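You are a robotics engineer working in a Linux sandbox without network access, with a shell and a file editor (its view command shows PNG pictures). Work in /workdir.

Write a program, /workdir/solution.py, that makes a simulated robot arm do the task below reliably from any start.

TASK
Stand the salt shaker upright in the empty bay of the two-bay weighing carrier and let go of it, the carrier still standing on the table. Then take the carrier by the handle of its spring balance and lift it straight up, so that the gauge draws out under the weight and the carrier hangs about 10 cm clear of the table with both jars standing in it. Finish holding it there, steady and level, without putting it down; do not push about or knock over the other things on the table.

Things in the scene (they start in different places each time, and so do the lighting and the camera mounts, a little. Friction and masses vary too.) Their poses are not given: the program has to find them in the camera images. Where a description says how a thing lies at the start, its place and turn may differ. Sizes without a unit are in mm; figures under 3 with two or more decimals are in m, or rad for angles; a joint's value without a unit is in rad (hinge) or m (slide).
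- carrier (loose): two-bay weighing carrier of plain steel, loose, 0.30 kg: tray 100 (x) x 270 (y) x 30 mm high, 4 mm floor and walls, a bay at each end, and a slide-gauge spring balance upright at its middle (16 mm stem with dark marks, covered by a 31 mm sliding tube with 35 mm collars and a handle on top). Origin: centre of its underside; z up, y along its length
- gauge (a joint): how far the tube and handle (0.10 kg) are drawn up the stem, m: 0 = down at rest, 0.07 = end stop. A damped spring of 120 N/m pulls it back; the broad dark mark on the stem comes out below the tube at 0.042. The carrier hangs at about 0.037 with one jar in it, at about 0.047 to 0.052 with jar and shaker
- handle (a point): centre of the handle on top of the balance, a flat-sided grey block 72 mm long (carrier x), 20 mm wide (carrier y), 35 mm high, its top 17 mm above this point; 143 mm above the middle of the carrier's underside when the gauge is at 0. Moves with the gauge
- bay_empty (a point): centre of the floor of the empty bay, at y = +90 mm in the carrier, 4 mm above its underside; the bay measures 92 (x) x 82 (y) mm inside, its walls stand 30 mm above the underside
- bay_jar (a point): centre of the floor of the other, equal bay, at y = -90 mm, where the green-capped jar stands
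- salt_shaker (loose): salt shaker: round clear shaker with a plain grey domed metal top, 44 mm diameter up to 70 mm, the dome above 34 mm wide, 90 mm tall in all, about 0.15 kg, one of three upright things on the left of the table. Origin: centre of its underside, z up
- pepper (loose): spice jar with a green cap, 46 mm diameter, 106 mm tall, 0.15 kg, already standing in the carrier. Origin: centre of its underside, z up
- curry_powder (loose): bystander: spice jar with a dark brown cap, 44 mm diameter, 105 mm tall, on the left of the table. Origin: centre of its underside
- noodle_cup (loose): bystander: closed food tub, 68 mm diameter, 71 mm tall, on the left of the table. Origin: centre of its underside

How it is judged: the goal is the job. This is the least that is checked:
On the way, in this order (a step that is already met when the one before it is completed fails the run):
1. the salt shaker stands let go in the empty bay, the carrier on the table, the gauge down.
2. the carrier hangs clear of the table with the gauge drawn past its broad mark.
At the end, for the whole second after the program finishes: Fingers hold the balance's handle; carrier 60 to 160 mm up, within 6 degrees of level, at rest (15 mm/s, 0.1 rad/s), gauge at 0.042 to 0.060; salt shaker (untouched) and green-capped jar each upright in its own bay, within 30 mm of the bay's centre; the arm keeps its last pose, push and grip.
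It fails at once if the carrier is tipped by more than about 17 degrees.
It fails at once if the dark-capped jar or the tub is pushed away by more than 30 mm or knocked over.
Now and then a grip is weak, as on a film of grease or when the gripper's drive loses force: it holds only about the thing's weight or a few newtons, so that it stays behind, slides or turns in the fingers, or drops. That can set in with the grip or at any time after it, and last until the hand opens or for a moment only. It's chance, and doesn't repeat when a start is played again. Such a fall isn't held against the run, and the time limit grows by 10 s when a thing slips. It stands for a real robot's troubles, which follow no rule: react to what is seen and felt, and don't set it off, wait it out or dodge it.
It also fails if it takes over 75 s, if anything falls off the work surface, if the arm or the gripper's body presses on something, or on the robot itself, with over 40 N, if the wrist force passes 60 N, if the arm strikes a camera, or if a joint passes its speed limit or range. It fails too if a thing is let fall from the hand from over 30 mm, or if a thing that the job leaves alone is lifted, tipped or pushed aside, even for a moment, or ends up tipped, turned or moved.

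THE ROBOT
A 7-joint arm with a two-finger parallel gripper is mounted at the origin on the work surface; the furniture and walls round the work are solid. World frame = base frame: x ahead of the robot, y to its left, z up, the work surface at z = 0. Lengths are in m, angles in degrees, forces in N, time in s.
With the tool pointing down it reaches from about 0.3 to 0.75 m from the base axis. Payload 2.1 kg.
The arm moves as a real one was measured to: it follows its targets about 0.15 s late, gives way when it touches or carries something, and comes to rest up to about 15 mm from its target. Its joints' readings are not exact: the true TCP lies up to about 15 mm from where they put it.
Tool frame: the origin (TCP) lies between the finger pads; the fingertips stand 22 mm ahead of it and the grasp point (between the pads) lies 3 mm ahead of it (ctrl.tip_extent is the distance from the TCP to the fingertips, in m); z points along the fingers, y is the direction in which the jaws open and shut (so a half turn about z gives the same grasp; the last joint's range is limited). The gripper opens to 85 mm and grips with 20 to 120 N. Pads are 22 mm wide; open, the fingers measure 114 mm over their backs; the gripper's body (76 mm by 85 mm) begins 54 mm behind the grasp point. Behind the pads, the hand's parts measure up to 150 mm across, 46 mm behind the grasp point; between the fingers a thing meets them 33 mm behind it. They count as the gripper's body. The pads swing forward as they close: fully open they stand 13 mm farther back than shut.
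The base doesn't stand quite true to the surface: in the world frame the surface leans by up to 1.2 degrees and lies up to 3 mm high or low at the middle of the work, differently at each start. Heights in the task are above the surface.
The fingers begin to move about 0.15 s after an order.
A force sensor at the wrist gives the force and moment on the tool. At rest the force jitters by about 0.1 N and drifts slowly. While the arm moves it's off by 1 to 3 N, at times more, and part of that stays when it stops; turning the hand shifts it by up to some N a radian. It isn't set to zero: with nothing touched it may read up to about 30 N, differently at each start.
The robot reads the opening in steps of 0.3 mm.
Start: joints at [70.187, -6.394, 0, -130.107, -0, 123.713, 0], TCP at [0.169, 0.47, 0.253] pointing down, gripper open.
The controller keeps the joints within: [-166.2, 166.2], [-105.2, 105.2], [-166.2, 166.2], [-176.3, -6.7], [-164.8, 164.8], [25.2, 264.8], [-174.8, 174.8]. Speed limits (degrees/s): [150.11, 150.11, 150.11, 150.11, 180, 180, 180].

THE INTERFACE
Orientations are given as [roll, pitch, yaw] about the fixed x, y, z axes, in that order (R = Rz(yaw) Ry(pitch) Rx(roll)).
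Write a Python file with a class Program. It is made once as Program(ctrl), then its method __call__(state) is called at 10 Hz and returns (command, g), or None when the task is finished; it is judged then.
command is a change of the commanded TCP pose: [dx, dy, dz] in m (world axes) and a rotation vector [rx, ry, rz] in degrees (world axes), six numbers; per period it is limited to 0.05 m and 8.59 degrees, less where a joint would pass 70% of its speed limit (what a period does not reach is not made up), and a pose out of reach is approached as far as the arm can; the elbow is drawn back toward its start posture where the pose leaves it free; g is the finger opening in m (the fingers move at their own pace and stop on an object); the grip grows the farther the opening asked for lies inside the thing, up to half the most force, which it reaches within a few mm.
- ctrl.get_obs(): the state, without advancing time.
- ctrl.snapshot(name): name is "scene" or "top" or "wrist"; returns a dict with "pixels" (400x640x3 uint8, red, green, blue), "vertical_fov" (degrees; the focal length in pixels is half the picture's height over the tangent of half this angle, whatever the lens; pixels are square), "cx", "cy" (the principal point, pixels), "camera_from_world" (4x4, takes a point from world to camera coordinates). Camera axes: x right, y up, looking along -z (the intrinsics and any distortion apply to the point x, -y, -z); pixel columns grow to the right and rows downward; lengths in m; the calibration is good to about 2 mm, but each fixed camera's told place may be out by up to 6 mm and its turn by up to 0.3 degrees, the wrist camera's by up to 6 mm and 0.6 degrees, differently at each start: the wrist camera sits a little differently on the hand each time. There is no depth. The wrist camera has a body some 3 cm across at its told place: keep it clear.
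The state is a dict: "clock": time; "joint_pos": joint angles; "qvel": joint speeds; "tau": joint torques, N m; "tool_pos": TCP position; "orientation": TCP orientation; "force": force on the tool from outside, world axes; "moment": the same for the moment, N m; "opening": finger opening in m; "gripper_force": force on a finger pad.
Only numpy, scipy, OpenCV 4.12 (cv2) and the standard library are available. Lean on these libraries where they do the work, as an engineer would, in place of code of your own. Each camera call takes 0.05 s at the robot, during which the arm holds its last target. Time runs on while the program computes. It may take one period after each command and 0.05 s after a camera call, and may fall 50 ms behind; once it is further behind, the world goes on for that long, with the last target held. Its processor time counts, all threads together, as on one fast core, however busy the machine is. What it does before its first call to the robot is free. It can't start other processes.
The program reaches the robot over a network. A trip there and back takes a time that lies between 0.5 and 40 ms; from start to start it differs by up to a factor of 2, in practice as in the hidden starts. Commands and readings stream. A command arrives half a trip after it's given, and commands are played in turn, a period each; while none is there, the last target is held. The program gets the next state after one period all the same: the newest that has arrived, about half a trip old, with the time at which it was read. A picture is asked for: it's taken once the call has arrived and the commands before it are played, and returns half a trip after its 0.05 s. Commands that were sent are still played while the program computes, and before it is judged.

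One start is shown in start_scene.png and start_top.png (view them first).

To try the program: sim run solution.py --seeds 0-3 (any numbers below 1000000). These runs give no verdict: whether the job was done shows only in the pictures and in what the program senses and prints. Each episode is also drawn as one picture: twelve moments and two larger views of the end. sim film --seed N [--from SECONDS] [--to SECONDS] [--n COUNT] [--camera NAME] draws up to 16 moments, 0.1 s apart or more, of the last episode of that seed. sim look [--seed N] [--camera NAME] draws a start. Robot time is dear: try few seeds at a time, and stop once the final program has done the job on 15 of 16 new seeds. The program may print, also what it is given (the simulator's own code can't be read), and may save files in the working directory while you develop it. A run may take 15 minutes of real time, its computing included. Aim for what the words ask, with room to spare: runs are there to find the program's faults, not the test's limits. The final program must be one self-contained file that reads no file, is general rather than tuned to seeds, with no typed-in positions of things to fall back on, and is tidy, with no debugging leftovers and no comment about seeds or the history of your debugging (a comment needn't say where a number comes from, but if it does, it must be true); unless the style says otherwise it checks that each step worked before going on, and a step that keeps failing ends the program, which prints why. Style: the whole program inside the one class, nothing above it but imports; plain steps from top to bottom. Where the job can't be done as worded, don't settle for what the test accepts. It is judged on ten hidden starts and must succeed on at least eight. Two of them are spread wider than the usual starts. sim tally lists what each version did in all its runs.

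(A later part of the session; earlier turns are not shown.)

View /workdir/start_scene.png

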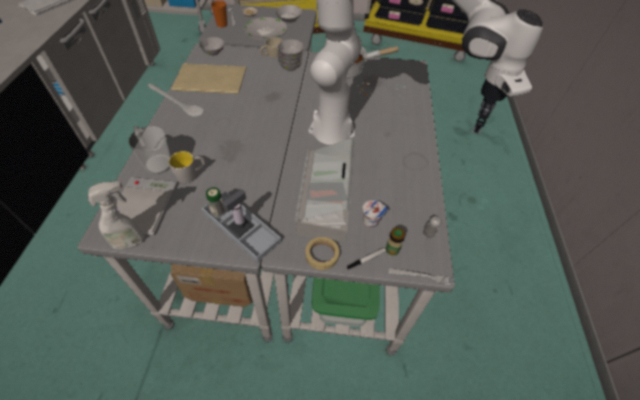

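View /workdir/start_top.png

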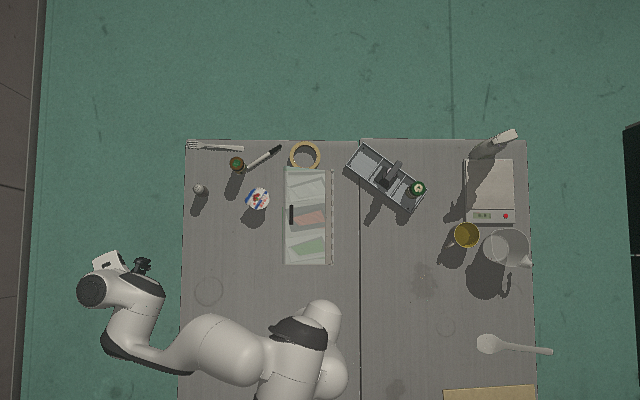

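```bash
cd /workdir; ls d; cat > show.py <<'E'
import cv2,numpy as np,pickle,sys
pics,log=pickle.load(open(sys.argv[1],'rb'))
W=[p for p in pics if p['name']=='wrist'][1:]
if len(sys.argv)>2: W=W[int(sys.argv[2]):int(sys.argv[3])]
ims=[]
for p in W:
    im=(255*(p['pixels']/255)**.75).astype(np.uint8);cv2.putText(im,'%.1f z%.3f'%(p['st']['clock'],p['st']['tool_pos'][2]),(5,20),0,.6,(255,255,0),2);ims.append(im)
while len(ims)%3: ims.append(0*ims[0])
cv2.imwrite('m.png',np.vstack([np.hstack(ims[i:i+3]) for i in range(0,len(ims),3)])[...,::-1])
E
python3 show.py d/r_1799213940_2045.pkl
cat > plot.py <<'E'
import numpy as np,pickle,sys
np.set_printoptions(precision=1,suppress=True,linewidth=200)
pics,log=pickle.load(open(sys.argv[1],'rb'))
a,b,k=map(float,sys.argv[2:5])
for l in log[::int(k)]:
    if a<=l['clock']<=b:
        o=l['orientation'];print('%.2f'%l['clock'],l['target']*1e3,(l['tool_pos']-l['target'])*1e3,np.array([o[0]%360-180,o[1],(o[2]-l['yaw']+180)%360-180]),'F',l['force']-log[0]['force'],'op %.1f gf %.1f'%(l['opening']*1e3,l['gripper_force']),l['trim']*[1e3,1e3,1e3,1,1,1])
E
python3 plot.py d/r_1799213940_2045.pkl 0 40 2
```

View /workdir/m.png

```text
p0.pkl
p1_0_1004.pkl
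p1_1_1006.pkl
p1_2_1005.pkl
r_1799213940_2045.pkl
0.00 [173.9 466.2 253.7] [-4.5  4.1 -2.7] [-0.   0.3  0.7] F [0. 0. 0.] op 85.4 gf 0.0 [ 0.   0.   0.   0.1 -0.  -0. ]
0.42 [203.3 439.1 271.5] [-33.4  31.  -20.5] [0.  0.3 5.2] F [-1.2  0.3  0.3] op 85.1 gf 0.0 [-0.  -0.  -0.   0.1 -0.  -0. ]
0.62 [245.5 400.2 297. ] [-52.7  61.  -38.1] [ 0.2 -0.4  8.9] F [-2.2  1.9 -1.5] op 85.1 gf 0.0 [-0.  -0.  -0.   0.1 -0.  -0. ]
0.82 [283.5 365.2 320. ] [-43.1  59.1 -34.3] [ 0.3 -0.6  8.4] F [-0.7 -0.2  0.1] op 85.1 gf 0.0 [-0.  -0.  -0.   0.1 -0.  -0. ]
1.02 [300. 350. 330.] [-19.6  31.5 -15.7] [ 0.5 -1.   4.9] F [2.7 0.3 0.5] op 85.1 gf 0.0 [-0.  -0.  -0.   0.1 -0.  -0. ]
1.23 [304.1 335.  330. ] [-2.8 21.1 -1.8] [ 0.9 -1.4  2.5] F [ 1.6 -1.2  0.5] op 85.1 gf 0.0 [-0.5 -0.6  0.1 -0.1 -0.  -0.1]
1.43 [315.5 293.8 330. ] [-10.9  55.6  -1.3] [ 0.8 -1.   5.2] F [ 0.   0.8 -0.7] op 85.1 gf 0.0 [-0.8 -1.   0.1 -0.3  0.  -0.2]
1.62 [332.5 231.9 330. ] [-14.8  87.1  -2.8] [0.1 0.2 7.7] F [0.5 2.2 0.9] op 85.1 gf 0.0 [-0.8 -1.   0.1 -0.3  0.  -0.2]
1.82 [353.7 154.7 330. ] [-16.4 104.1  -1.3] [-0.1  0.6  8.4] F [0.8 0.8 0.2] op 85.1 gf 0.0 [-0.8 -1.   0.1 -0.3  0.  -0.2]
2.02 [377.6  67.9 330. ] [-20.5 113.8   0.4] [-0.1  0.4  9.2] F [ 1.9  0.4 -0.6] op 85.1 gf 0.0 [-0.8 -1.   0.1 -0.3  0.  -0.2]
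2.23 [402.7 -23.1 330. ] [-24.2 117.    0.9] [ 0.  -0.2  9.8] F [ 0.4 -0.7  0.6] op 85.1 gf 0.0 [-0.8 -1.   0.1 -0.3  0.  -0.2]
2.42 [ 427.3 -112.6  330. ] [-33.5 114.6  -1. ] [ 0.4 -0.4  9.9] F [ 1.6 -0.5 -1.7] op 85.1 gf 0.0 [-0.8 -1.   0.1 -0.3  0.  -0.2]
2.62 [ 450.1 -195.3  330. ] [-41.  109.    2.8] [ 0.8 -1.2  9.4] F [ 1.6 -1.7  0.2] op 85.1 gf 0.0 [-0.8 -1.   0.1 -0.3  0.  -0.2]
2.83 [ 469.4 -265.5  330. ] [-39.9  93.7   3.9] [-0.1 -1.6  8.4] F [ 1.2 -0.7  0.2] op 85.1 gf 0.0 [-0.8 -1.   0.1 -0.3  0.  -0.2]
3.02 [ 483.8 -317.8  330. ] [-34.4  73.9   3.6] [-0.3 -1.5  6.4] F [ 1.3 -3.4  2. ] op 85.1 gf 0.0 [-0.8 -1.   0.1 -0.3  0.  -0.2]
3.23 [ 491.7 -346.6  330. ] [-22.4  44.1   2.8] [-0.8 -1.7  3.6] F [ 1.6 -3.7  0.5] op 85.1 gf 0.0 [-0.8 -1.   0.1 -0.3  0.  -0.2]
3.42 [ 492.8 -350.5  330. ] [-7.6  7.2 -0.8] [-1.6 -1.9  0.6] F [ 1.3 -3.   0.5] op 85.1 gf 0.0 [-0.4 -0.8  0.2 -0.1  0.1 -0.2]
3.62 [ 492.8 -350.5  330. ] [-0.6 -5.  -3.3] [-1.7 -1.1 -0.6] F [ 1.6 -2.7 -0.8] op 85.1 gf 0.0 [0.5 1.7 1.8 0.9 0.7 0.1]
3.83 [ 492.8 -350.5  330. ] [ 0.9 -1.5 -0.8] [-1.  -0.5 -0.3] F [ 2.  -2.1  0. ] op 85.1 gf 0.0 [0.  3.2 2.8 1.7 0.9 0.3]
4.03 [ 492.8 -350.5  330. ] [0.  0.4 1.7] [-0.1  0.  -0.3] F [ 1.4 -1.7  0.1] op 85.1 gf 0.0 [-0.1  3.2  2.   1.9  0.9  0.5]
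4.22 [ 492.8 -350.5  330. ] [-0.3  1.   1.2] [ 0.4  0.2 -0.3] F [ 1.8 -2.3  0. ] op 85.1 gf 0.0 [0.  2.6 1.1 1.7 0.9 0.7]
4.42 [ 492.6 -346.   330.1] [ 0.5 -2.7 -0.4] [ 0.7  0.2 -0.2] F [ 1.3 -2.  -0.2] op 85.1 gf 0.0 [-0.   1.7  1.   1.3  0.8  0.9]
5.05 [ 491.4 -313.4  331.2] [  3.3 -34.   -2.2] [ 1.   0.1 -0.6] F [ 1.2 -2.7 -0. ] op 85.1 gf 0.0 [-0.6  1.1  1.3  1.   0.9  0.9]
5.25 [ 489.2 -255.1  333.1] [ 12.8 -75.9  -4.6] [1.2 0.2 0.1] F [ 1.8 -5.1  0.5] op 85.1 gf 0.0 [-0.6  1.1  1.3  1.   0.9  0.9]
5.45 [ 486.4 -178.5  335.6] [  19.1 -101.6   -5.2] [1.7 0.9 0.2] F [ 1.3 -3.3  0.2] op 85.1 gf 0.0 [-0.6  1.1  1.3  1.   0.9  0.9]
5.65 [483.1 -90.9 338.5] [  19.1 -110.7   -2.4] [2.1 1.4 0.2] F [ 0.9 -2.5  1. ] op 85.1 gf 0.0 [-0.6  1.1  1.3  1.   0.9  0.9]
5.85 [479.7   0.4 341.5] [  14.8 -111.3   -1.3] [2.2 1.9 0.3] F [ 2.  -2.9 -0.4] op 85.1 gf 0.0 [-0.6  1.1  1.3  1.   0.9  0.9]
6.05 [476.4  88.  344.4] [   9.  -108.    -1.1] [1.1 2.1 0.7] F [ 1.8 -1.8  0.2] op 85.1 gf 0.0 [-0.6  1.1  1.3  1.   0.9  0.9]
6.25 [473.6 164.6 346.9] [  3.6 -96.3  -1.2] [0.3 1.8 1. ] F [ 0.6 -2.1  0.8] op 85.1 gf 0.0 [-0.6  1.1  1.3  1.   0.9  0.9]
6.45 [471.4 222.9 348.8] [ -4.6 -77.5  -1.6] [0.1 0.9 1.3] F [ 1.1 -0.8 -0.6] op 85.1 gf 0.0 [-0.6  1.1  1.3  1.   0.9  0.9]
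6.65 [470.2 255.6 349.9] [ -7.6 -48.6   1. ] [0.2 0.2 1.7] F [ 2.3 -1.4 -0.1] op 85.1 gf 0.0 [-0.6  1.1  1.3  1.   0.9  0.9]
6.85 [470. 260. 350.] [ -6.3 -11.7   0.4] [0.8 0.3 2.1] F [ 2.4 -0.8  0.8] op 85.1 gf 0.0 [0.2 1.2 1.3 0.9 0.8 0.6]
7.05 [470. 260. 350.] [-2.6  1.9 -0.7] [1.2 0.5 2.1] F [ 1.6 -1.5  0.1] op 85.1 gf 0.0 [ 2.2  0.5  1.5  0.2  0.6 -0.6]
7.25 [470. 260. 350.] [0.1 0.9 0.2] [1.3 0.4 1.2] F [ 1.6 -1.6 -0.6] op 85.1 gf 0.0 [ 2.4 -0.3  1.6 -0.5  0.3 -1.4]
7.45 [470. 260. 350.] [0.6 0.9 0.8] [ 0.7 -0.   0.2] F [ 1.5 -1.5 -0.2] op 85.1 gf 0.0 [ 2.1 -0.7  1.2 -1.   0.3 -1.7]
7.65 [470. 260. 350.] [0.6 1.  0.2] [ 0.1 -0.2 -0.3] F [ 1.5 -1.6 -0.1] op 85.1 gf 0.0 [ 1.8 -1.3  0.9 -1.2  0.4 -1.5]
7.85 [467.6 262.3 346.1] [ 3.3 -2.   3.6] [-0.1 -0.3 -1.3] F [ 1.7 -1.5 -0.1] op 85.1 gf 0.0 [ 1.2 -1.6  1.1 -1.1  0.6 -1.3]
8.12 [453.3 276.4 322.4] [ 17.4 -15.5  26.7] [-0.1 -0.2 -6.3] F [ 1.5 -2.   0.4] op 85.1 gf 0.0 [ 1.  -1.6  1.1 -1.1  0.6 -1.2]
8.32 [435.9 293.5 293.9] [ 22.8 -21.9  41.6] [ -0.7   1.2 -10.5] F [ 1.7 -2.5  0.9] op 85.1 gf 0.0 [ 1.  -1.6  1.1 -1.1  0.6 -1.2]
8.52 [427.5 301.7 280. ] [ 11.8 -12.3  24. ] [-1.1  2.2 -8.1] F [ 0.7 -0.3 -0.3] op 85.1 gf 0.0 [ 1.  -1.6  1.1 -1.1  0.6 -1.2]
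8.72 [427.5 301.7 257.6] [-1.2 -0.7 24.5] [-0.9  2.3 -3.6] F [ 1.1 -1.2 -0. ] op 85.1 gf 0.0 [ 1.4 -1.7  1.1 -0.9  0.3 -0.7]
8.92 [427.5 301.7 211.4] [-2.  -0.3 60.6] [-0.8  1.8 -2.3] F [ 1.1 -1.   2.2] op 85.1 gf 0.0 [ 1.6 -1.8  1.  -0.8  0.2 -0.5]
9.12 [427.5 301.7 173.1] [-2.7 -3.1 58.3] [-0.7  1.5 -1.7] F [ 0.7 -2.   1.2] op 85.1 gf 0.0 [ 1.6 -1.8  1.  -0.8  0.2 -0.5]
9.32 [427.5 301.7 166.8] [-3.3 -2.8 15.3] [-0.6  1.7 -1.1] F [ 1.5 -1.2 -1.5] op 85.1 gf 0.0 [ 1.8 -1.5  0.9 -0.7  0.1 -0.4]
9.52 [427.5 301.7 166.8] [-0.9 -1.2 -3.8] [-0.5  1.6 -0.9] F [ 1.5 -1.1 -1.3] op 85.1 gf 0.0 [ 2.6 -0.7  2.6 -0.2 -0.7  0.1]
9.72 [427.5 301.7 166.8] [ 1.5  1.2 -1.2] [-0.3  0.8 -0.8] F [ 1.  -1.4 -0.4] op 85.1 gf 0.0 [ 2.1 -1.   3.8  0.1 -1.3  0.6]
9.92 [427.5 301.7 166.8] [2.9 2.6 1.2] [-0.2  0.2 -0.6] F [ 1.4 -1.   0.1] op 85.1 gf 0.0 [ 0.5 -2.5  3.4  0.3 -1.5  1. ]
10.12 [427.5 301.7 166.8] [1.8 1.  0.8] [-0.1 -0.1 -0.3] F [ 1.9 -1.  -0.2] op 85.1 gf 0.0 [-0.8 -3.4  2.8  0.3 -1.4  1.2]
10.32 [427.1 302.7 161.3] [ 0.7 -1.7  5.6] [-0.2 -0.2  0.1] F [ 1.4 -1.4 -0.1] op 85.1 gf 0.0 [-1.2 -3.2  2.7  0.4 -1.3  1.2]
10.58 [424.9 307.7 132.4] [ 1.8 -7.2 33.7] [-0.2 -0.3  0.3] F [ 1.9 -1.   0.6] op 85.1 gf 0.0 [-1.1 -2.7  2.4  0.4 -1.1  1.1]
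10.78 [423.5 310.9 113.6] [-2.7 -9.3 36.8] [-0.  -0.4  0.7] F [ 0.3 -2.1  1.1] op 85.1 gf 0.0 [-1.  -2.6  2.3  0.4 -1.1  1.1]
10.98 [423.5 310.9 113.6] [-6.4 -4.4  6.1] [ 0.3 -0.1  1.2] F [ 1.5 -1.2 -1. ] op 85.1 gf 0.0 [ 1.3 -1.1  0.6  0.3 -1.1  0.7]
11.18 [423.5 310.9 113.6] [-4.7 -3.1 -2.8] [ 0.5 -0.3  1.2] F [ 0.6 -1.3 -0.6] op 85.1 gf 0.0 [ 4.5  0.8  2.   0.  -1.1 -0.1]
11.38 [423.5 310.9 113.6] [ 0.5 -0.   1.6] [ 0.6 -0.9  1.1] F [ 1.2 -1.3  0.1] op 85.1 gf 0.0 [ 4.9  1.3  1.7 -0.4 -0.7 -0.7]
11.58 [423.5 310.9 113.6] [2.2 1.8 3.1] [ 0.6 -1.2  0.6] F [ 1.3 -1.  -0.1] op 85.1 gf 0.0 [ 3.7  0.4 -0.1 -0.9 -0.1 -1.2]
11.78 [423.5 310.9 113.6] [2.2 2.3 0.9] [ 0.4 -1.   0. ] F [ 1.7 -1.4  0.1] op 85.1 gf 0.0 [ 2.4 -1.  -1.1 -1.4  0.4 -1.3]
12.05 [423.2 311.4 102.8] [2.1 0.8 9.2] [ 0.2 -0.5 -0.2] F [ 1.4 -1.1 -0.2] op 85.1 gf 0.0 [ 1.2 -2.  -0.4 -1.6  0.8 -1.2]
12.25 [422.6 312.5  82.6] [ 1.2 -1.2 26. ] [-0.  -0.  -0.2] F [ 1.5 -0.4  0.7] op 85.1 gf 0.0 [ 0.9 -2.1 -0.6 -1.7  0.8 -1.1]
12.45 [422.2 313.   71.7] [-4.8 -5.1 19.9] [-0.7  1.6 -0.2] F [ 0.2 -1.   0.8] op 85.1 gf 0.0 [ 1.7 -1.4 -1.4 -1.5  0.6 -1.1]
12.65 [422.2 313.   71.7] [-5.6 -4.6  1.1] [-0.8  2.  -0.2] F [ 1.4 -1.  -0.4] op 85.1 gf 0.0 [ 4.4  0.7 -1.8 -0.9 -0.2 -1. ]
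12.85 [422.2 313.   71.7] [-1.6 -1.5 -3. ] [-0.5  1.3 -0.1] F [ 0.9 -1.3  0. ] op 85.1 gf 0.0 [ 6.1  2.1  0.  -0.3 -1.  -0.9]
13.05 [422.2 313.   71.7] [ 2.1  1.4 -1.3] [-0.2  0.4 -0.1] F [ 1.5 -1.4  0. ] op 85.1 gf 0.0 [ 5.3  1.7  1.  -0.1 -1.3 -0.8]
13.25 [422.2 313.   71.7] [ 3.7  2.7 -0.6] [-0.1 -0.1 -0.1] F [ 1.3 -1.2 -0.1] op 85.1 gf 0.0 [ 3.2  0.2  1.4 -0.  -1.3 -0.8]
13.45 [422.2 313.   71.7] [ 3.7  2.6 -0.8] [-0.1 -0.1 -0.1] F [ 1.  -0.9  0.3] op 85.1 gf 0.0 [ 0.9 -1.4  1.8 -0.  -1.2 -0.7]
13.72 [422.2 313.   71.7] [ 2.   1.1 -2.5] [-0.2  0.  -0.1] F [ 1.3 -1.1 -0.3] op 85.1 gf 0.0 [ 0.9 -1.4  1.8 -0.  -1.2 -0.7]
13.92 [422.2 313.   71.7] [ 1.9  0.9 -2.2] [-0.2 -0.  -0.1] F [ 1.3 -1.1 -0. ] op 68.1 gf 0.0 [ 0.9 -1.4  1.8 -0.  -1.2 -0.7]
14.12 [422.2 313.   71.7] [ 2.   1.1 -2. ] [-0.2 -0.1 -0. ] F [ 0.8 -2.4  7.6] op 38.3 gf 12.5 [ 0.9 -1.4  1.8 -0.  -1.2 -0.7]
14.32 [422.2 313.   71.7] [ 1.3 -0.1 -1.4] [-0.2 -0.1 -0.1] F [ 0.7 -2.   4.5] op 35.6 gf 60.5 [ 0.9 -1.4  1.8 -0.  -1.2 -0.7]
14.58 [422.2 313.   86.5] [  1.3  -0.  -16.2] [-0.3 -0.2 -0. ] F [ 1.6 -1.1  0. ] op 35.6 gf 59.4 [ 0.2 -1.4  2.6  0.1 -1.1 -0.7]
14.78 [422.2 313.   91.7] [  2.8   1.3 -17.3] [-0.1 -0.6 -0. ] F [ 1.2 -1.2 -1.8] op 35.6 gf 59.1 [-0.5 -1.6  4.2  0.1 -0.9 -0.7]
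14.98 [422.2 313.   91.7] [ 7.2  4.5 -2.2] [ 0.3 -1.9 -0. ] F [ 1.2 -0.7 -1. ] op 35.6 gf 59.1 [-4.1 -3.8  6.5 -0.3 -0.1 -0.7]
15.18 [422.2 313.   91.7] [3.5 1.6 1. ] [ 0.1 -1.4  0. ] F [ 1.4 -0.7 -1.3] op 35.6 gf 59.1 [-6.9 -5.3  6.  -0.6  0.8 -0.7]
15.38 [422.2 313.   91.7] [-0.1 -1.3 -0.3] [-0.3 -0.5  0. ] F [ 1.4 -1.5 -1.5] op 35.6 gf 59.1 [-7.3 -4.9  6.  -0.6  1.3 -0.7]
15.58 [422.2 313.   91.7] [-1.9 -2.5 -1. ] [-0.4 -0.  -0.1] F [ 1.6 -1.4 -1.6] op 35.6 gf 59.1 [-6.4 -3.5  6.5 -0.4  1.4 -0.7]
15.78 [422.2 313.   97.8] [-2.3 -2.3 -6.7] [-0.3  0.  -0.4] F [ 1.9 -0.9 -1.5] op 35.6 gf 59.1 [-5.  -2.1  6.9 -0.2  1.4 -0.5]
16.05 [422.2 313.  138.9] [ -1.3  -1.3 -45.7] [-0.1 -0.  -0.6] F [ 1.3 -1.6 -2.3] op 35.6 gf 59.1 [-4.5 -1.5  7.  -0.2  1.4 -0.3]
16.25 [422.2 313.  200.8] [  3.6   1.8 -83.7] [-0.1 -0.1 -0.6] F [ 1.9 -2.1 -3.5] op 35.6 gf 59.1 [-4.5 -1.5  7.  -0.2  1.4 -0.3]
16.45 [422.2 313.  262.8] [  7.3   3.7 -83.4] [-0.2 -0.4 -0.8] F [ 0.  -2.  -1.8] op 35.6 gf 59.1 [-4.5 -1.5  7.  -0.2  1.4 -0.3]
16.65 [422.2 313.  303.9] [  4.1   1.4 -53.1] [-0.3 -0.7 -0.9] F [ 1.5 -1.5 -0.5] op 35.6 gf 59.1 [-4.5 -1.5  7.  -0.2  1.4 -0.3]
16.85 [422.7 309.2 310. ] [ 0.4  2.8 -7.9] [-0.3 -0.9 -1.5] F [ 1.6 -1.6  0.3] op 35.6 gf 59.1 [-4.5 -1.5  6.6 -0.2  1.5 -0.2]
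17.05 [426.6 280.9 310. ] [-4.3 29.5  7. ] [-0.5 -0.5 -5.3] F [ 1.4 -0.9 -0.9] op 35.6 gf 59.1 [-4.6 -1.1  4.7 -0.2  1.7  0. ]
17.25 [433.8 229.2 310. ] [-6.2 65.4  2.6] [ -0.6   0.5 -10.1] F [ 0.8  0.2 -1. ] op 35.6 gf 59.1 [-4.6 -1.1  4.7 -0.2  1.7  0. ]
17.45 [443.4 159.4 310. ] [-3.8 91.3 -1.1] [ -0.2   1.5 -14.6] F [ 1.1  0.3 -3.1] op 35.6 gf 59.1 [-4.6 -1.1  4.7 -0.2  1.7  0. ]
17.65 [454.8  76.7 310. ] [ -6.  106.5   1.5] [  0.8   1.6 -18.1] F [ 1.5  1.9 -2.2] op 35.6 gf 59.1 [-4.6 -1.1  4.7 -0.2  1.7  0. ]
17.85 [467.2 -13.9 310. ] [-10.  113.8   2.8] [  1.2   1.1 -20.4] F [ 1.9  1.2 -1.8] op 35.6 gf 59.1 [-4.6 -1.1  4.7 -0.2  1.7  0. ]
18.05 [ 480. -107.  310.] [-15.5 115.9   2.3] [  1.5   0.6 -21.5] F [-0.2  0.  -0.7] op 35.6 gf 59.1 [-4.6 -1.1  4.7 -0.2  1.7  0. ]
18.25 [ 492.5 -197.6  310. ] [-26.7 115.1   2.5] [  1.6  -0.5 -21.3] F [-2.  -1.3 -2.8] op 35.6 gf 59.1 [-4.6 -1.1  4.7 -0.2  1.7  0. ]
18.45 [ 503.9 -280.3  310. ] [-32.3 106.2   6.1] [  0.7  -0.4 -19.8] F [-1.8  0.3 -1.2] op 35.6 gf 59.1 [-4.6 -1.1  4.7 -0.2  1.7  0. ]
18.65 [ 513.5 -350.2  310. ] [-31.1  92.8   6.6] [  0.2   0.1 -17.3] F [-1.7  0.8 -2.9] op 35.6 gf 59.1 [-4.6 -1.1  4.7 -0.2  1.7  0. ]
18.85 [ 520.6 -401.8  310. ] [-24.8  69.6   5.8] [  0.    1.1 -13.8] F [-1.8  1.3 -2.2] op 35.6 gf 59.1 [-4.6 -1.1  4.7 -0.2  1.7  0. ]
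19.05 [ 524.5 -430.1  310. ] [-19.3  40.    4.1] [ 1.1  1.3 -9. ] F [-1.9 -1.2 -1.2] op 35.6 gf 59.1 [-4.6 -1.1  4.7 -0.2  1.7  0. ]
19.25 [ 525.  -433.9  305.3] [-12.3   7.6   5.5] [ 1.9  0.8 -3.7] F [-2.9 -1.2 -1.4] op 35.6 gf 59.1 [-4.  -1.1  4.7 -0.1  1.6  0.1]
19.45 [ 525.  -433.9  273.2] [-7.1 -4.  34.6] [ 2.   0.1 -1.3] F [-2.1 -0.5 -0.7] op 35.6 gf 59.1 [-1.1  0.2  4.8  0.4  1.1  0.7]
19.65 [ 525.  -433.9  222.8] [-4.3  1.7 68.2] [ 1.8 -1.5 -0.5] F [-1.6  0.7  0.6] op 35.6 gf 59.1 [-1.1  0.2  4.8  0.4  1.1  0.7]
19.85 [ 525.  -433.9  168.8] [-4.8  2.  74.1] [ 2.  -2.6 -0.3] F [-2.5 -1.5 -1.8] op 35.6 gf 59.1 [-1.1  0.2  4.8  0.4  1.1  0.7]
20.05 [ 525.  -433.9  125.8] [-5.6  1.8 58.7] [ 2.2 -2.7 -0.2] F [-2.  -1.5 -2.7] op 35.6 gf 59.1 [-1.1  0.2  4.8  0.4  1.1  0.7]
20.25 [ 525.  -433.9  108.2] [-6.2  2.6 28.6] [ 2.2 -2.6 -0.1] F [-2.1 -0.4 -2. ] op 35.6 gf 59.1 [-1.1  0.2  4.8  0.4  1.1  0.7]
20.45 [ 525.  -433.9  108.2] [-5.4  2.3  1.6] [ 1.9 -2.5 -0.1] F [-2.2  0.1 -2.6] op 35.6 gf 59.1 [ 1.  -0.7  4.9 -0.1 -0.1  0.7]
20.65 [ 525.  -433.9  108.2] [-1.4  0.2 -0.9] [ 1.1 -1.9 -0.2] F [-1.7 -0.5 -1.4] op 35.6 gf 59.1 [ 2.6 -1.3  5.5 -0.8 -1.4  0.8]
20.85 [ 525.  -433.9  108.2] [ 3.3 -2.9 -0.8] [ 0.1 -0.7 -0.2] F [-1.7 -0.7 -0.9] op 35.6 gf 59.1 [ 1.2  0.   5.9 -1.2 -1.9  0.9]
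21.05 [ 525.  -433.9  108.2] [ 3.4 -2.7 -1. ] [-0.3  0.   0.1] F [-2.1 -0.4 -1.5] op 35.6 gf 59.1 [-1.   1.8  6.6 -1.3 -1.8  0.9]
21.25 [ 525.  -433.9  108.2] [ 1.2 -0.2  0.1] [-0.4  0.2  0.5] F [-1.4 -0.4 -1.3] op 35.6 gf 59.1 [-2.1  2.3  6.7 -1.3 -1.5  0.6]
21.61 [ 526.4 -427.8   90.5] [-2.6 -4.5 18.8] [-0.3  0.1  1.1] F [-1.7 -0.4 -1.7] op 35.6 gf 59.1 [-1.8  1.7  6.2 -1.3 -1.3  0.1]
21.81 [ 527.8 -421.8   72.9] [-5.  -5.8 30.1] [-0.4 -0.1  1.2] F [-1.5 -0.6 -0.5] op 35.6 gf 59.1 [-1.4  1.4  5.6 -1.4 -1.2 -0. ]
22.01 [ 527.8 -421.8   72.9] [-5.   5.   7.6] [-0.2 -0.3  1.1] F [-1.8  0.9 -1.7] op 35.6 gf 59.1 [ 0.2 -0.5  3.5 -1.5 -1.2 -0.4]
22.21 [ 527.8 -421.8   72.9] [-3.9  5.  -1.1] [-0.1  0.1  0.8] F [-1.8  0.  -1.6] op 35.6 gf 59.1 [ 2.6 -3.9  3.8 -1.5 -1.1 -1. ]
22.41 [ 527.8 -421.8   72.9] [-3.4  1.3  0.9] [-0.2  0.4  0.3] F [-1.9 -0.2 -1.6] op 35.6 gf 59.1 [ 4.8 -5.1  3.6 -1.4 -1.  -1.2]
22.61 [ 527.8 -421.8   72.9] [-0.8 -0.2  3. ] [-0.3  0.7 -0.1] F [-2.5 -0.4 -1.1] op 35.6 gf 59.1 [ 5.7 -5.1  2.  -1.1 -0.6 -1.2]
22.81 [ 527.8 -421.8   72.9] [ 1.5 -0.7  1.7] [-0.3  0.8 -0.2] F [-1.9 -0.  -1.4] op 35.6 gf 59.1 [ 5.1 -4.8  0.7 -0.8 -0.2 -1.1]
23.01 [ 527.8 -421.8   68.9] [ 2.5 -1.6  2.9] [-0.2  0.7 -0.1] F [-2.1 -0.2 -1.2] op 35.6 gf 59.1 [ 5.1 -4.8  0.7 -0.8 -0.2 -1.1]
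23.21 [ 527.8 -421.8   64.9] [ 2.2 -1.7  4.3] [-0.2  0.5 -0.1] F [-2.1  0.1 -1.1] op 35.6 gf 59.1 [ 5.1 -4.8  0.7 -0.8 -0.2 -1.1]
23.41 [ 527.8 -421.8   60.9] [ 2.2 -1.7  7. ] [-0.1  0.5 -0.1] F [-2.4  0.3  2.9] op 35.6 gf 59.8 [ 5.1 -4.8  0.7 -0.8 -0.2 -1.1]
23.68 [ 527.8 -421.8   60.9] [ 2.2 -1.7  6.8] [-0.2  0.4 -0.1] F [-2.9  0.5  6.1] op 35.6 gf 60.4 [ 5.1 -4.8  0.7 -0.8 -0.2 -1.1]
23.88 [ 527.8 -421.8   60.9] [ 1.  -0.6  2.6] [-0.   0.1 -0.1] F [-1.8 -0.3  0.3] op 53.9 gf 0.0 [ 5.1 -4.8  0.7 -0.8 -0.2 -1.1]
24.07 [ 527.8 -421.8   60.9] [ 1.  -0.8 -0.5] [ 0.  -0.  -0.1] F [-1.7 -0.  -0.8] op 69.8 gf 0.0 [ 5.1 -4.8  0.7 -0.8 -0.2 -1.1]
24.27 [ 527.8 -421.8   66.5] [ 1.8 -1.5 -5.2] [-0.   0.1 -0.1] F [-1.6 -0.4  0.1] op 69.8 gf 0.0 [ 4.5 -4.4  0.5 -0.8 -0.2 -1. ]
24.48 [ 527.8 -421.8  103.2] [  2.4  -1.9 -41.3] [-0.   0.2 -0.1] F [-2.5 -0.2 -0.3] op 69.8 gf 0.0 [ 3.9 -3.8  0.6 -0.8 -0.2 -1. ]
24.68 [ 527.8 -421.8  156. ] [  9.3  -7.4 -76.5] [-0.4  1.3 -0. ] F [-2.3  0.1 -1.5] op 69.8 gf 0.0 [ 3.9 -3.8  0.6 -0.8 -0.2 -1. ]
24.88 [ 527.8 -421.8  203.5] [ 12.4  -9.2 -69.3] [-0.6  1.6 -0. ] F [-1.9  0.4  0.1] op 69.8 gf 0.0 [ 3.9 -3.8  0.6 -0.8 -0.2 -1. ]
25.07 [ 527.8 -421.8  224.1] [  9.6  -6.7 -31.7] [-0.8  1.5 -0. ] F [-1.1 -0.2  0.5] op 69.8 gf 0.0 [ 3.9 -3.8  0.6 -0.8 -0.2 -1. ]
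25.27 [ 524.7 -418.7  224.1] [10.2 -7.6 -1. ] [-0.8  1.3  3.7] F [-1.8 -0.6  1.7] op 69.8 gf 0.0 [ 1.7 -2.5  0.1 -0.6  0.2 -1. ]
25.48 [ 516.6 -410.7  224.2] [ 15.9 -13.8  -0.5] [-0.5  0.7 11.5] F [-1.5 -0.3 -0.1] op 60.0 gf 0.0 [ 1.2 -2.1  0.1 -0.5  0.3 -1. ]
25.68 [ 505.3 -399.6  224.4] [ 23.1 -21.8  -5. ] [-0.3 -0.  18. ] F [-1.9 -0.4  0. ] op 60.0 gf 0.0 [ 1.2 -2.1  0.1 -0.5  0.3 -1. ]
25.88 [ 492.6 -387.2  224.6] [ 26.  -23.8  -5.5] [ 0.3 -0.8 21.7] F [-1.  -0.7 -0.1] op 60.0 gf 0.0 [ 1.2 -2.1  0.1 -0.5  0.3 -1. ]
26.07 [ 480.4 -375.2  224.8] [ 23.  -21.3  -3.1] [ 1.4 -1.1 22.1] F [-0.9 -0.6  0.9] op 60.0 gf 0.0 [ 1.2 -2.1  0.1 -0.5  0.3 -1. ]
26.27 [ 470.5 -365.4  225. ] [ 18.8 -18.2  -2.6] [ 1.9 -0.6 19.2] F [-0.9  0.2  0.3] op 60.0 gf 0.0 [ 1.2 -2.1  0.1 -0.5  0.3 -1. ]
26.48 [ 464.7 -359.6  225.1] [ 13.2 -12.7  -2.8] [ 1.9 -0.2 13.1] F [ 0.3 -0.4  0.1] op 60.0 gf 0.0 [ 1.2 -2.1  0.1 -0.5  0.3 -1. ]
26.68 [ 463.9 -358.8  225.1] [ 5.9 -5.4 -2.2] [ 1.7 -0.1  4.7] F [0.3 0.7 0.1] op 60.0 gf 0.0 [ 0.9 -1.9  0.2 -0.6  0.2 -1.2]
26.88 [ 463.9 -358.8  225.1] [ 2.4 -2.5 -1.7] [ 1.5 -0.1  0.8] F [ 0.2 -0.3  0.1] op 60.0 gf 0.0 [-0.5 -0.4  1.2 -1.2 -0.4 -1.8]
27.07 [ 463.9 -358.8  225.1] [ 1.9 -2.2 -1.9] [ 0.9 -0.2 -0.4] F [ 1.2 -0.4 -0.1] op 60.0 gf 0.0 [-1.7  0.9  2.3 -1.8 -0.8 -1.7]
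27.27 [ 463.9 -358.8  225.1] [ 0.6 -1.  -1.1] [ 0.3 -0.3 -0.8] F [ 1.1 -0.5 -0.3] op 60.0 gf 0.0 [-2.3  1.8  3.1 -2.  -0.9 -1.3]
27.48 [ 463.9 -358.8  225.1] [-0.3  1.2  0.6] [-0.2 -0.2 -0.6] F [0.4 0.1 0.3] op 60.0 gf 0.0 [-2.2  1.4  3.  -2.1 -0.8 -0.9]
27.68 [ 464.  -359.3  219.1] [-0.6  2.6  7. ] [-0.4  0.  -0.3] F [ 0.7 -0.1 -0.2] op 60.0 gf 0.0 [-1.9  0.1  2.3 -1.9 -0.6 -0.7]
28.07 [ 464.6 -361.3  192.8] [-2.1  4.4 32.2] [-0.3  0.1 -0.4] F [ 1.1 -0.4  1.1] op 60.0 gf 0.0 [-1.6 -0.5  1.8 -1.8 -0.6 -0.6]
28.27 [ 464.7 -361.7  186.9] [-4.9  4.7 20.3] [-0.3  0.2 -0.6] F [-0.5 -0.1  0.3] op 60.0 gf 0.0 [-1.  -1.   0.8 -1.8 -0.6 -0.5]
28.48 [ 464.7 -361.7  186.9] [-3.9  2.5 -2.4] [-0.2  0.4 -0.7] F [ 0.4 -1.  -1.2] op 60.0 gf 0.0 [ 1.4 -2.6  0.7 -1.6 -0.6 -0.2]
28.68 [ 464.7 -361.7  186.9] [-1.8  1.4 -2.6] [-0.4  0.3 -0.6] F [ 0.7 -0.2  0.3] op 60.0 gf 0.0 [ 2.8 -3.6  2.7 -1.3 -0.6  0.2]
28.88 [ 464.7 -361.7  186.9] [ 0.6 -0.5  0.4] [-0.8  0.1 -0.7] F [ 0.1 -0.5 -0. ] op 60.0 gf 0.0 [ 2.8 -3.6  2.9 -0.9 -0.3  0.6]
29.07 [ 464.7 -361.7  186.9] [ 1.6 -1.4  1.7] [-1.   0.  -0.6] F [ 0.9 -0.3  0. ] op 60.0 gf 0.0 [ 1.9 -2.8  1.9 -0.5  0.1  1. ]
29.27 [ 464.8 -361.6  183.3] [ 1.5 -1.6  5.2] [-1.  -0.  -0.2] F [ 0.6 -0.3 -0. ] op 60.0 gf 0.0 [ 1.  -2.   0.9 -0.1  0.5  1.2]
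29.63 [ 465.2 -360.7  164.5] [ 0.7 -2.  21.8] [-0.8 -0.   0. ] F [ 0.5 -0.1 -0.2] op 60.0 gf 0.0 [ 0.4 -1.5  0.6  0.1  0.7  1.1]
29.83 [ 465.5 -360.1  152.4] [-1.7 -0.1 21.5] [0.4 0.1 0.1] F [1.1 0.2 0.5] op 60.0 gf 0.0 [ 0.5 -1.5 -0.2  0.1  0.7  1.1]
30.03 [ 465.5 -360.1  152.4] [-3.7  2.3  1.4] [1.8 0.3 0.2] F [ 0.8 -0.7 -0.7] op 60.0 gf 0.0 [ 2.  -2.5 -0.6 -0.3  0.1  1. ]
30.23 [ 465.5 -360.1  152.4] [-1.5  0.7 -3.1] [1.4 0.2 0.2] F [ 0.9 -0.3 -0. ] op 60.0 gf 0.0 [ 3.4 -3.3  1.3 -0.8 -0.7  0.9]
30.43 [ 465.5 -360.1  152.4] [ 1.6 -1.8 -1.9] [0.5 0.1 0.2] F [ 0.8 -0.8 -0.1] op 60.0 gf 0.0 [ 2.8 -2.5  2.6 -1.1 -1.1  0.8]
30.63 [ 465.5 -360.1  152.4] [ 3.5 -3.1 -1.1] [0.  0.  0.2] F [ 0.4 -0.4 -0.1] op 60.0 gf 0.0 [ 0.9 -0.8  3.3 -1.1 -1.1  0.7]
30.83 [ 465.5 -360.1  152.4] [ 3.4 -2.7 -0.5] [-0.  -0.   0.2] F [ 1.1 -0.1  0.1] op 60.0 gf 0.0 [-1.2  1.   3.7 -1.1 -1.1  0.6]
31.10 [ 465.5 -360.1  152.4] [ 0.6 -0.3  0.2] [-0.  -0.1  0.2] F [ 0.6 -0.3  0.3] op 60.0 gf 0.0 [-1.2  1.   3.7 -1.1 -1.1  0.6]
31.30 [ 465.5 -360.1  152.4] [0.1 0.3 0.7] [-0.1 -0.1  0.2] F [ 0.9 -0.2 -0. ] op 41.7 gf 0.0 [-1.2  1.   3.7 -1.1 -1.1  0.6]
31.50 [ 465.5 -360.1  152.4] [0.3 0.1 1.1] [-0.2 -0.2  0.2] F [ 1.5 -0.7 -0.8] op 19.3 gf 60.6 [-1.2  1.   3.7 -1.1 -1.1  0.6]
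31.70 [ 465.5 -360.1  153.6] [ 0.2  0.1 -0.3] [-0.2 -0.2  0.2] F [ 1.4 -0.9 -0.1] op 19.3 gf 60.7 [-1.3  0.9  3.5 -1.1 -1.   0.5]
32.03 [ 465.5 -360.1  162.4] [ 0.2  0.1 -9.1] [-0.2 -0.2  0.2] F [ 1.3 -1.  -0.2] op 19.3 gf 60.7 [-1.4  0.8  3.1 -1.1 -0.9  0.5]
32.23 [ 465.5 -360.1  178. ] [  0.7  -0.2 -22.8] [-0.4 -0.2  0.2] F [-0.4  0.3 -2.1] op 19.3 gf 60.4 [-1.6  0.9  4.3 -1.1 -0.7  0.4]
32.43 [ 465.5 -360.1  198.4] [  1.3  -0.1 -32.7] [-0.8 -0.3  0.2] F [-0.4 -0.8 -3.3] op 19.3 gf 60.3 [-1.9  0.9  6.2 -1.  -0.6  0.3]
32.63 [ 465.5 -360.1  221.4] [  0.6   0.7 -35.3] [-1.2 -0.4  0.3] F [ 0.9 -0.5 -5.5] op 19.3 gf 60.0 [-2.1  0.8  7.5 -0.9 -0.4  0.3]
32.83 [ 465.5 -360.1  245. ] [  1.8   0.8 -35.6] [-1.4 -0.5  0.3] F [ 0.8 -0.4 -7.3] op 19.3 gf 59.7 [-2.3  0.7  8.3 -0.9 -0.2  0.3]
33.03 [ 465.5 -360.1  266.9] [  2.2   0.6 -33.5] [-1.2 -0.6  0.3] F [ 0.5 -0.2 -7.1] op 19.3 gf 59.7 [-2.5  0.6  9.2 -0.8 -0.   0.2]
33.23 [ 465.5 -360.1  285.2] [  1.9   0.5 -27.2] [-1.  -0.6  0.4] F [ 1.4  0.1 -6.7] op 19.3 gf 59.7 [-2.9  0.6  9.9 -0.8  0.2  0.2]
33.43 [ 465.5 -360.1  297.7] [  1.3   0.8 -19.2] [-0.8 -0.5  0.5] F [ 0.5 -0.2 -5.9] op 19.3 gf 59.7 [-3.3  0.4 10.6 -0.7  0.4  0. ]
33.63 [ 465.5 -360.1  302.4] [ 0.8  0.7 -8.9] [-0.5 -0.4  0.5] F [ 1.3  0.  -6.6] op 19.3 gf 59.8 [-3.6  0.1 11.2 -0.7  0.7 -0.1]
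33.83 [ 465.5 -360.1  302.4] [ 0.4  0.5 -1.1] [-0.2 -0.3  0.6] F [ 1.3 -0.3 -6.4] op 19.3 gf 59.8 [-3.9 -0.2 11.6 -0.7  1.  -0.4]
34.03 [ 465.5 -360.1  302.4] [-0.7  0.6 -0.1] [ 0.  -0.2  0.6] F [ 0.6 -0.3 -6.6] op 19.3 gf 59.8 [-3.9 -0.4 11.6 -0.7  1.  -0.6]
34.23 [ 465.5 -360.1  302.4] [-1.1  0.7 -0.2] [ 0.1 -0.1  0.5] F [ 0.8 -0.1 -6.9] op 19.3 gf 59.7 [-3.9 -0.4 11.6 -0.7  1.  -0.6]
34.43 [ 465.5 -360.1  302.4] [-1.1  0.7 -0.1] [ 0.1 -0.   0.5] F [ 0.8 -0.1 -6.8] op 19.3 gf 59.7 [-3.9 -0.4 11.6 -0.7  1.  -0.6]
34.63 [ 465.5 -360.1  302.4] [-1.1  0.7 -0.1] [ 0.1 -0.   0.5] F [ 0.8 -0.2 -6.7] op 19.3 gf 59.7 [-3.9 -0.4 11.6 -0.7  1.  -0.6]
34.96 [ 465.5 -360.1  302.4] [-1.1  0.7 -0.1] [ 0.1 -0.   0.5] F [ 0.9 -0.3 -6.7] op 19.3 gf 59.7 [-3.9 -0.4 11.6 -0.7  1.  -0.6]
35.16 [ 465.5 -360.1  302.4] [-1.1  0.7 -0.1] [ 0.1 -0.   0.5] F [ 0.9 -0.3 -6.7] op 19.3 gf 59.7 [-3.9 -0.4 11.6 -0.7  1.  -0.6]
35.36 [ 465.5 -360.1  302.4] [-1.1  0.7 -0.1] [ 0.1 -0.   0.5] F [ 0.8 -0.2 -6.7] op 19.3 gf 59.7 [-3.9 -0.4 11.6 -0.7  1.  -0.6]
35.56 [ 465.5 -360.1  302.4] [-1.1  0.7 -0.1] [ 0.1 -0.   0.5] F [ 0.8 -0.3 -6.7] op 19.3 gf 59.7 [-3.9 -0.4 11.6 -0.7  1.  -0.6]
```

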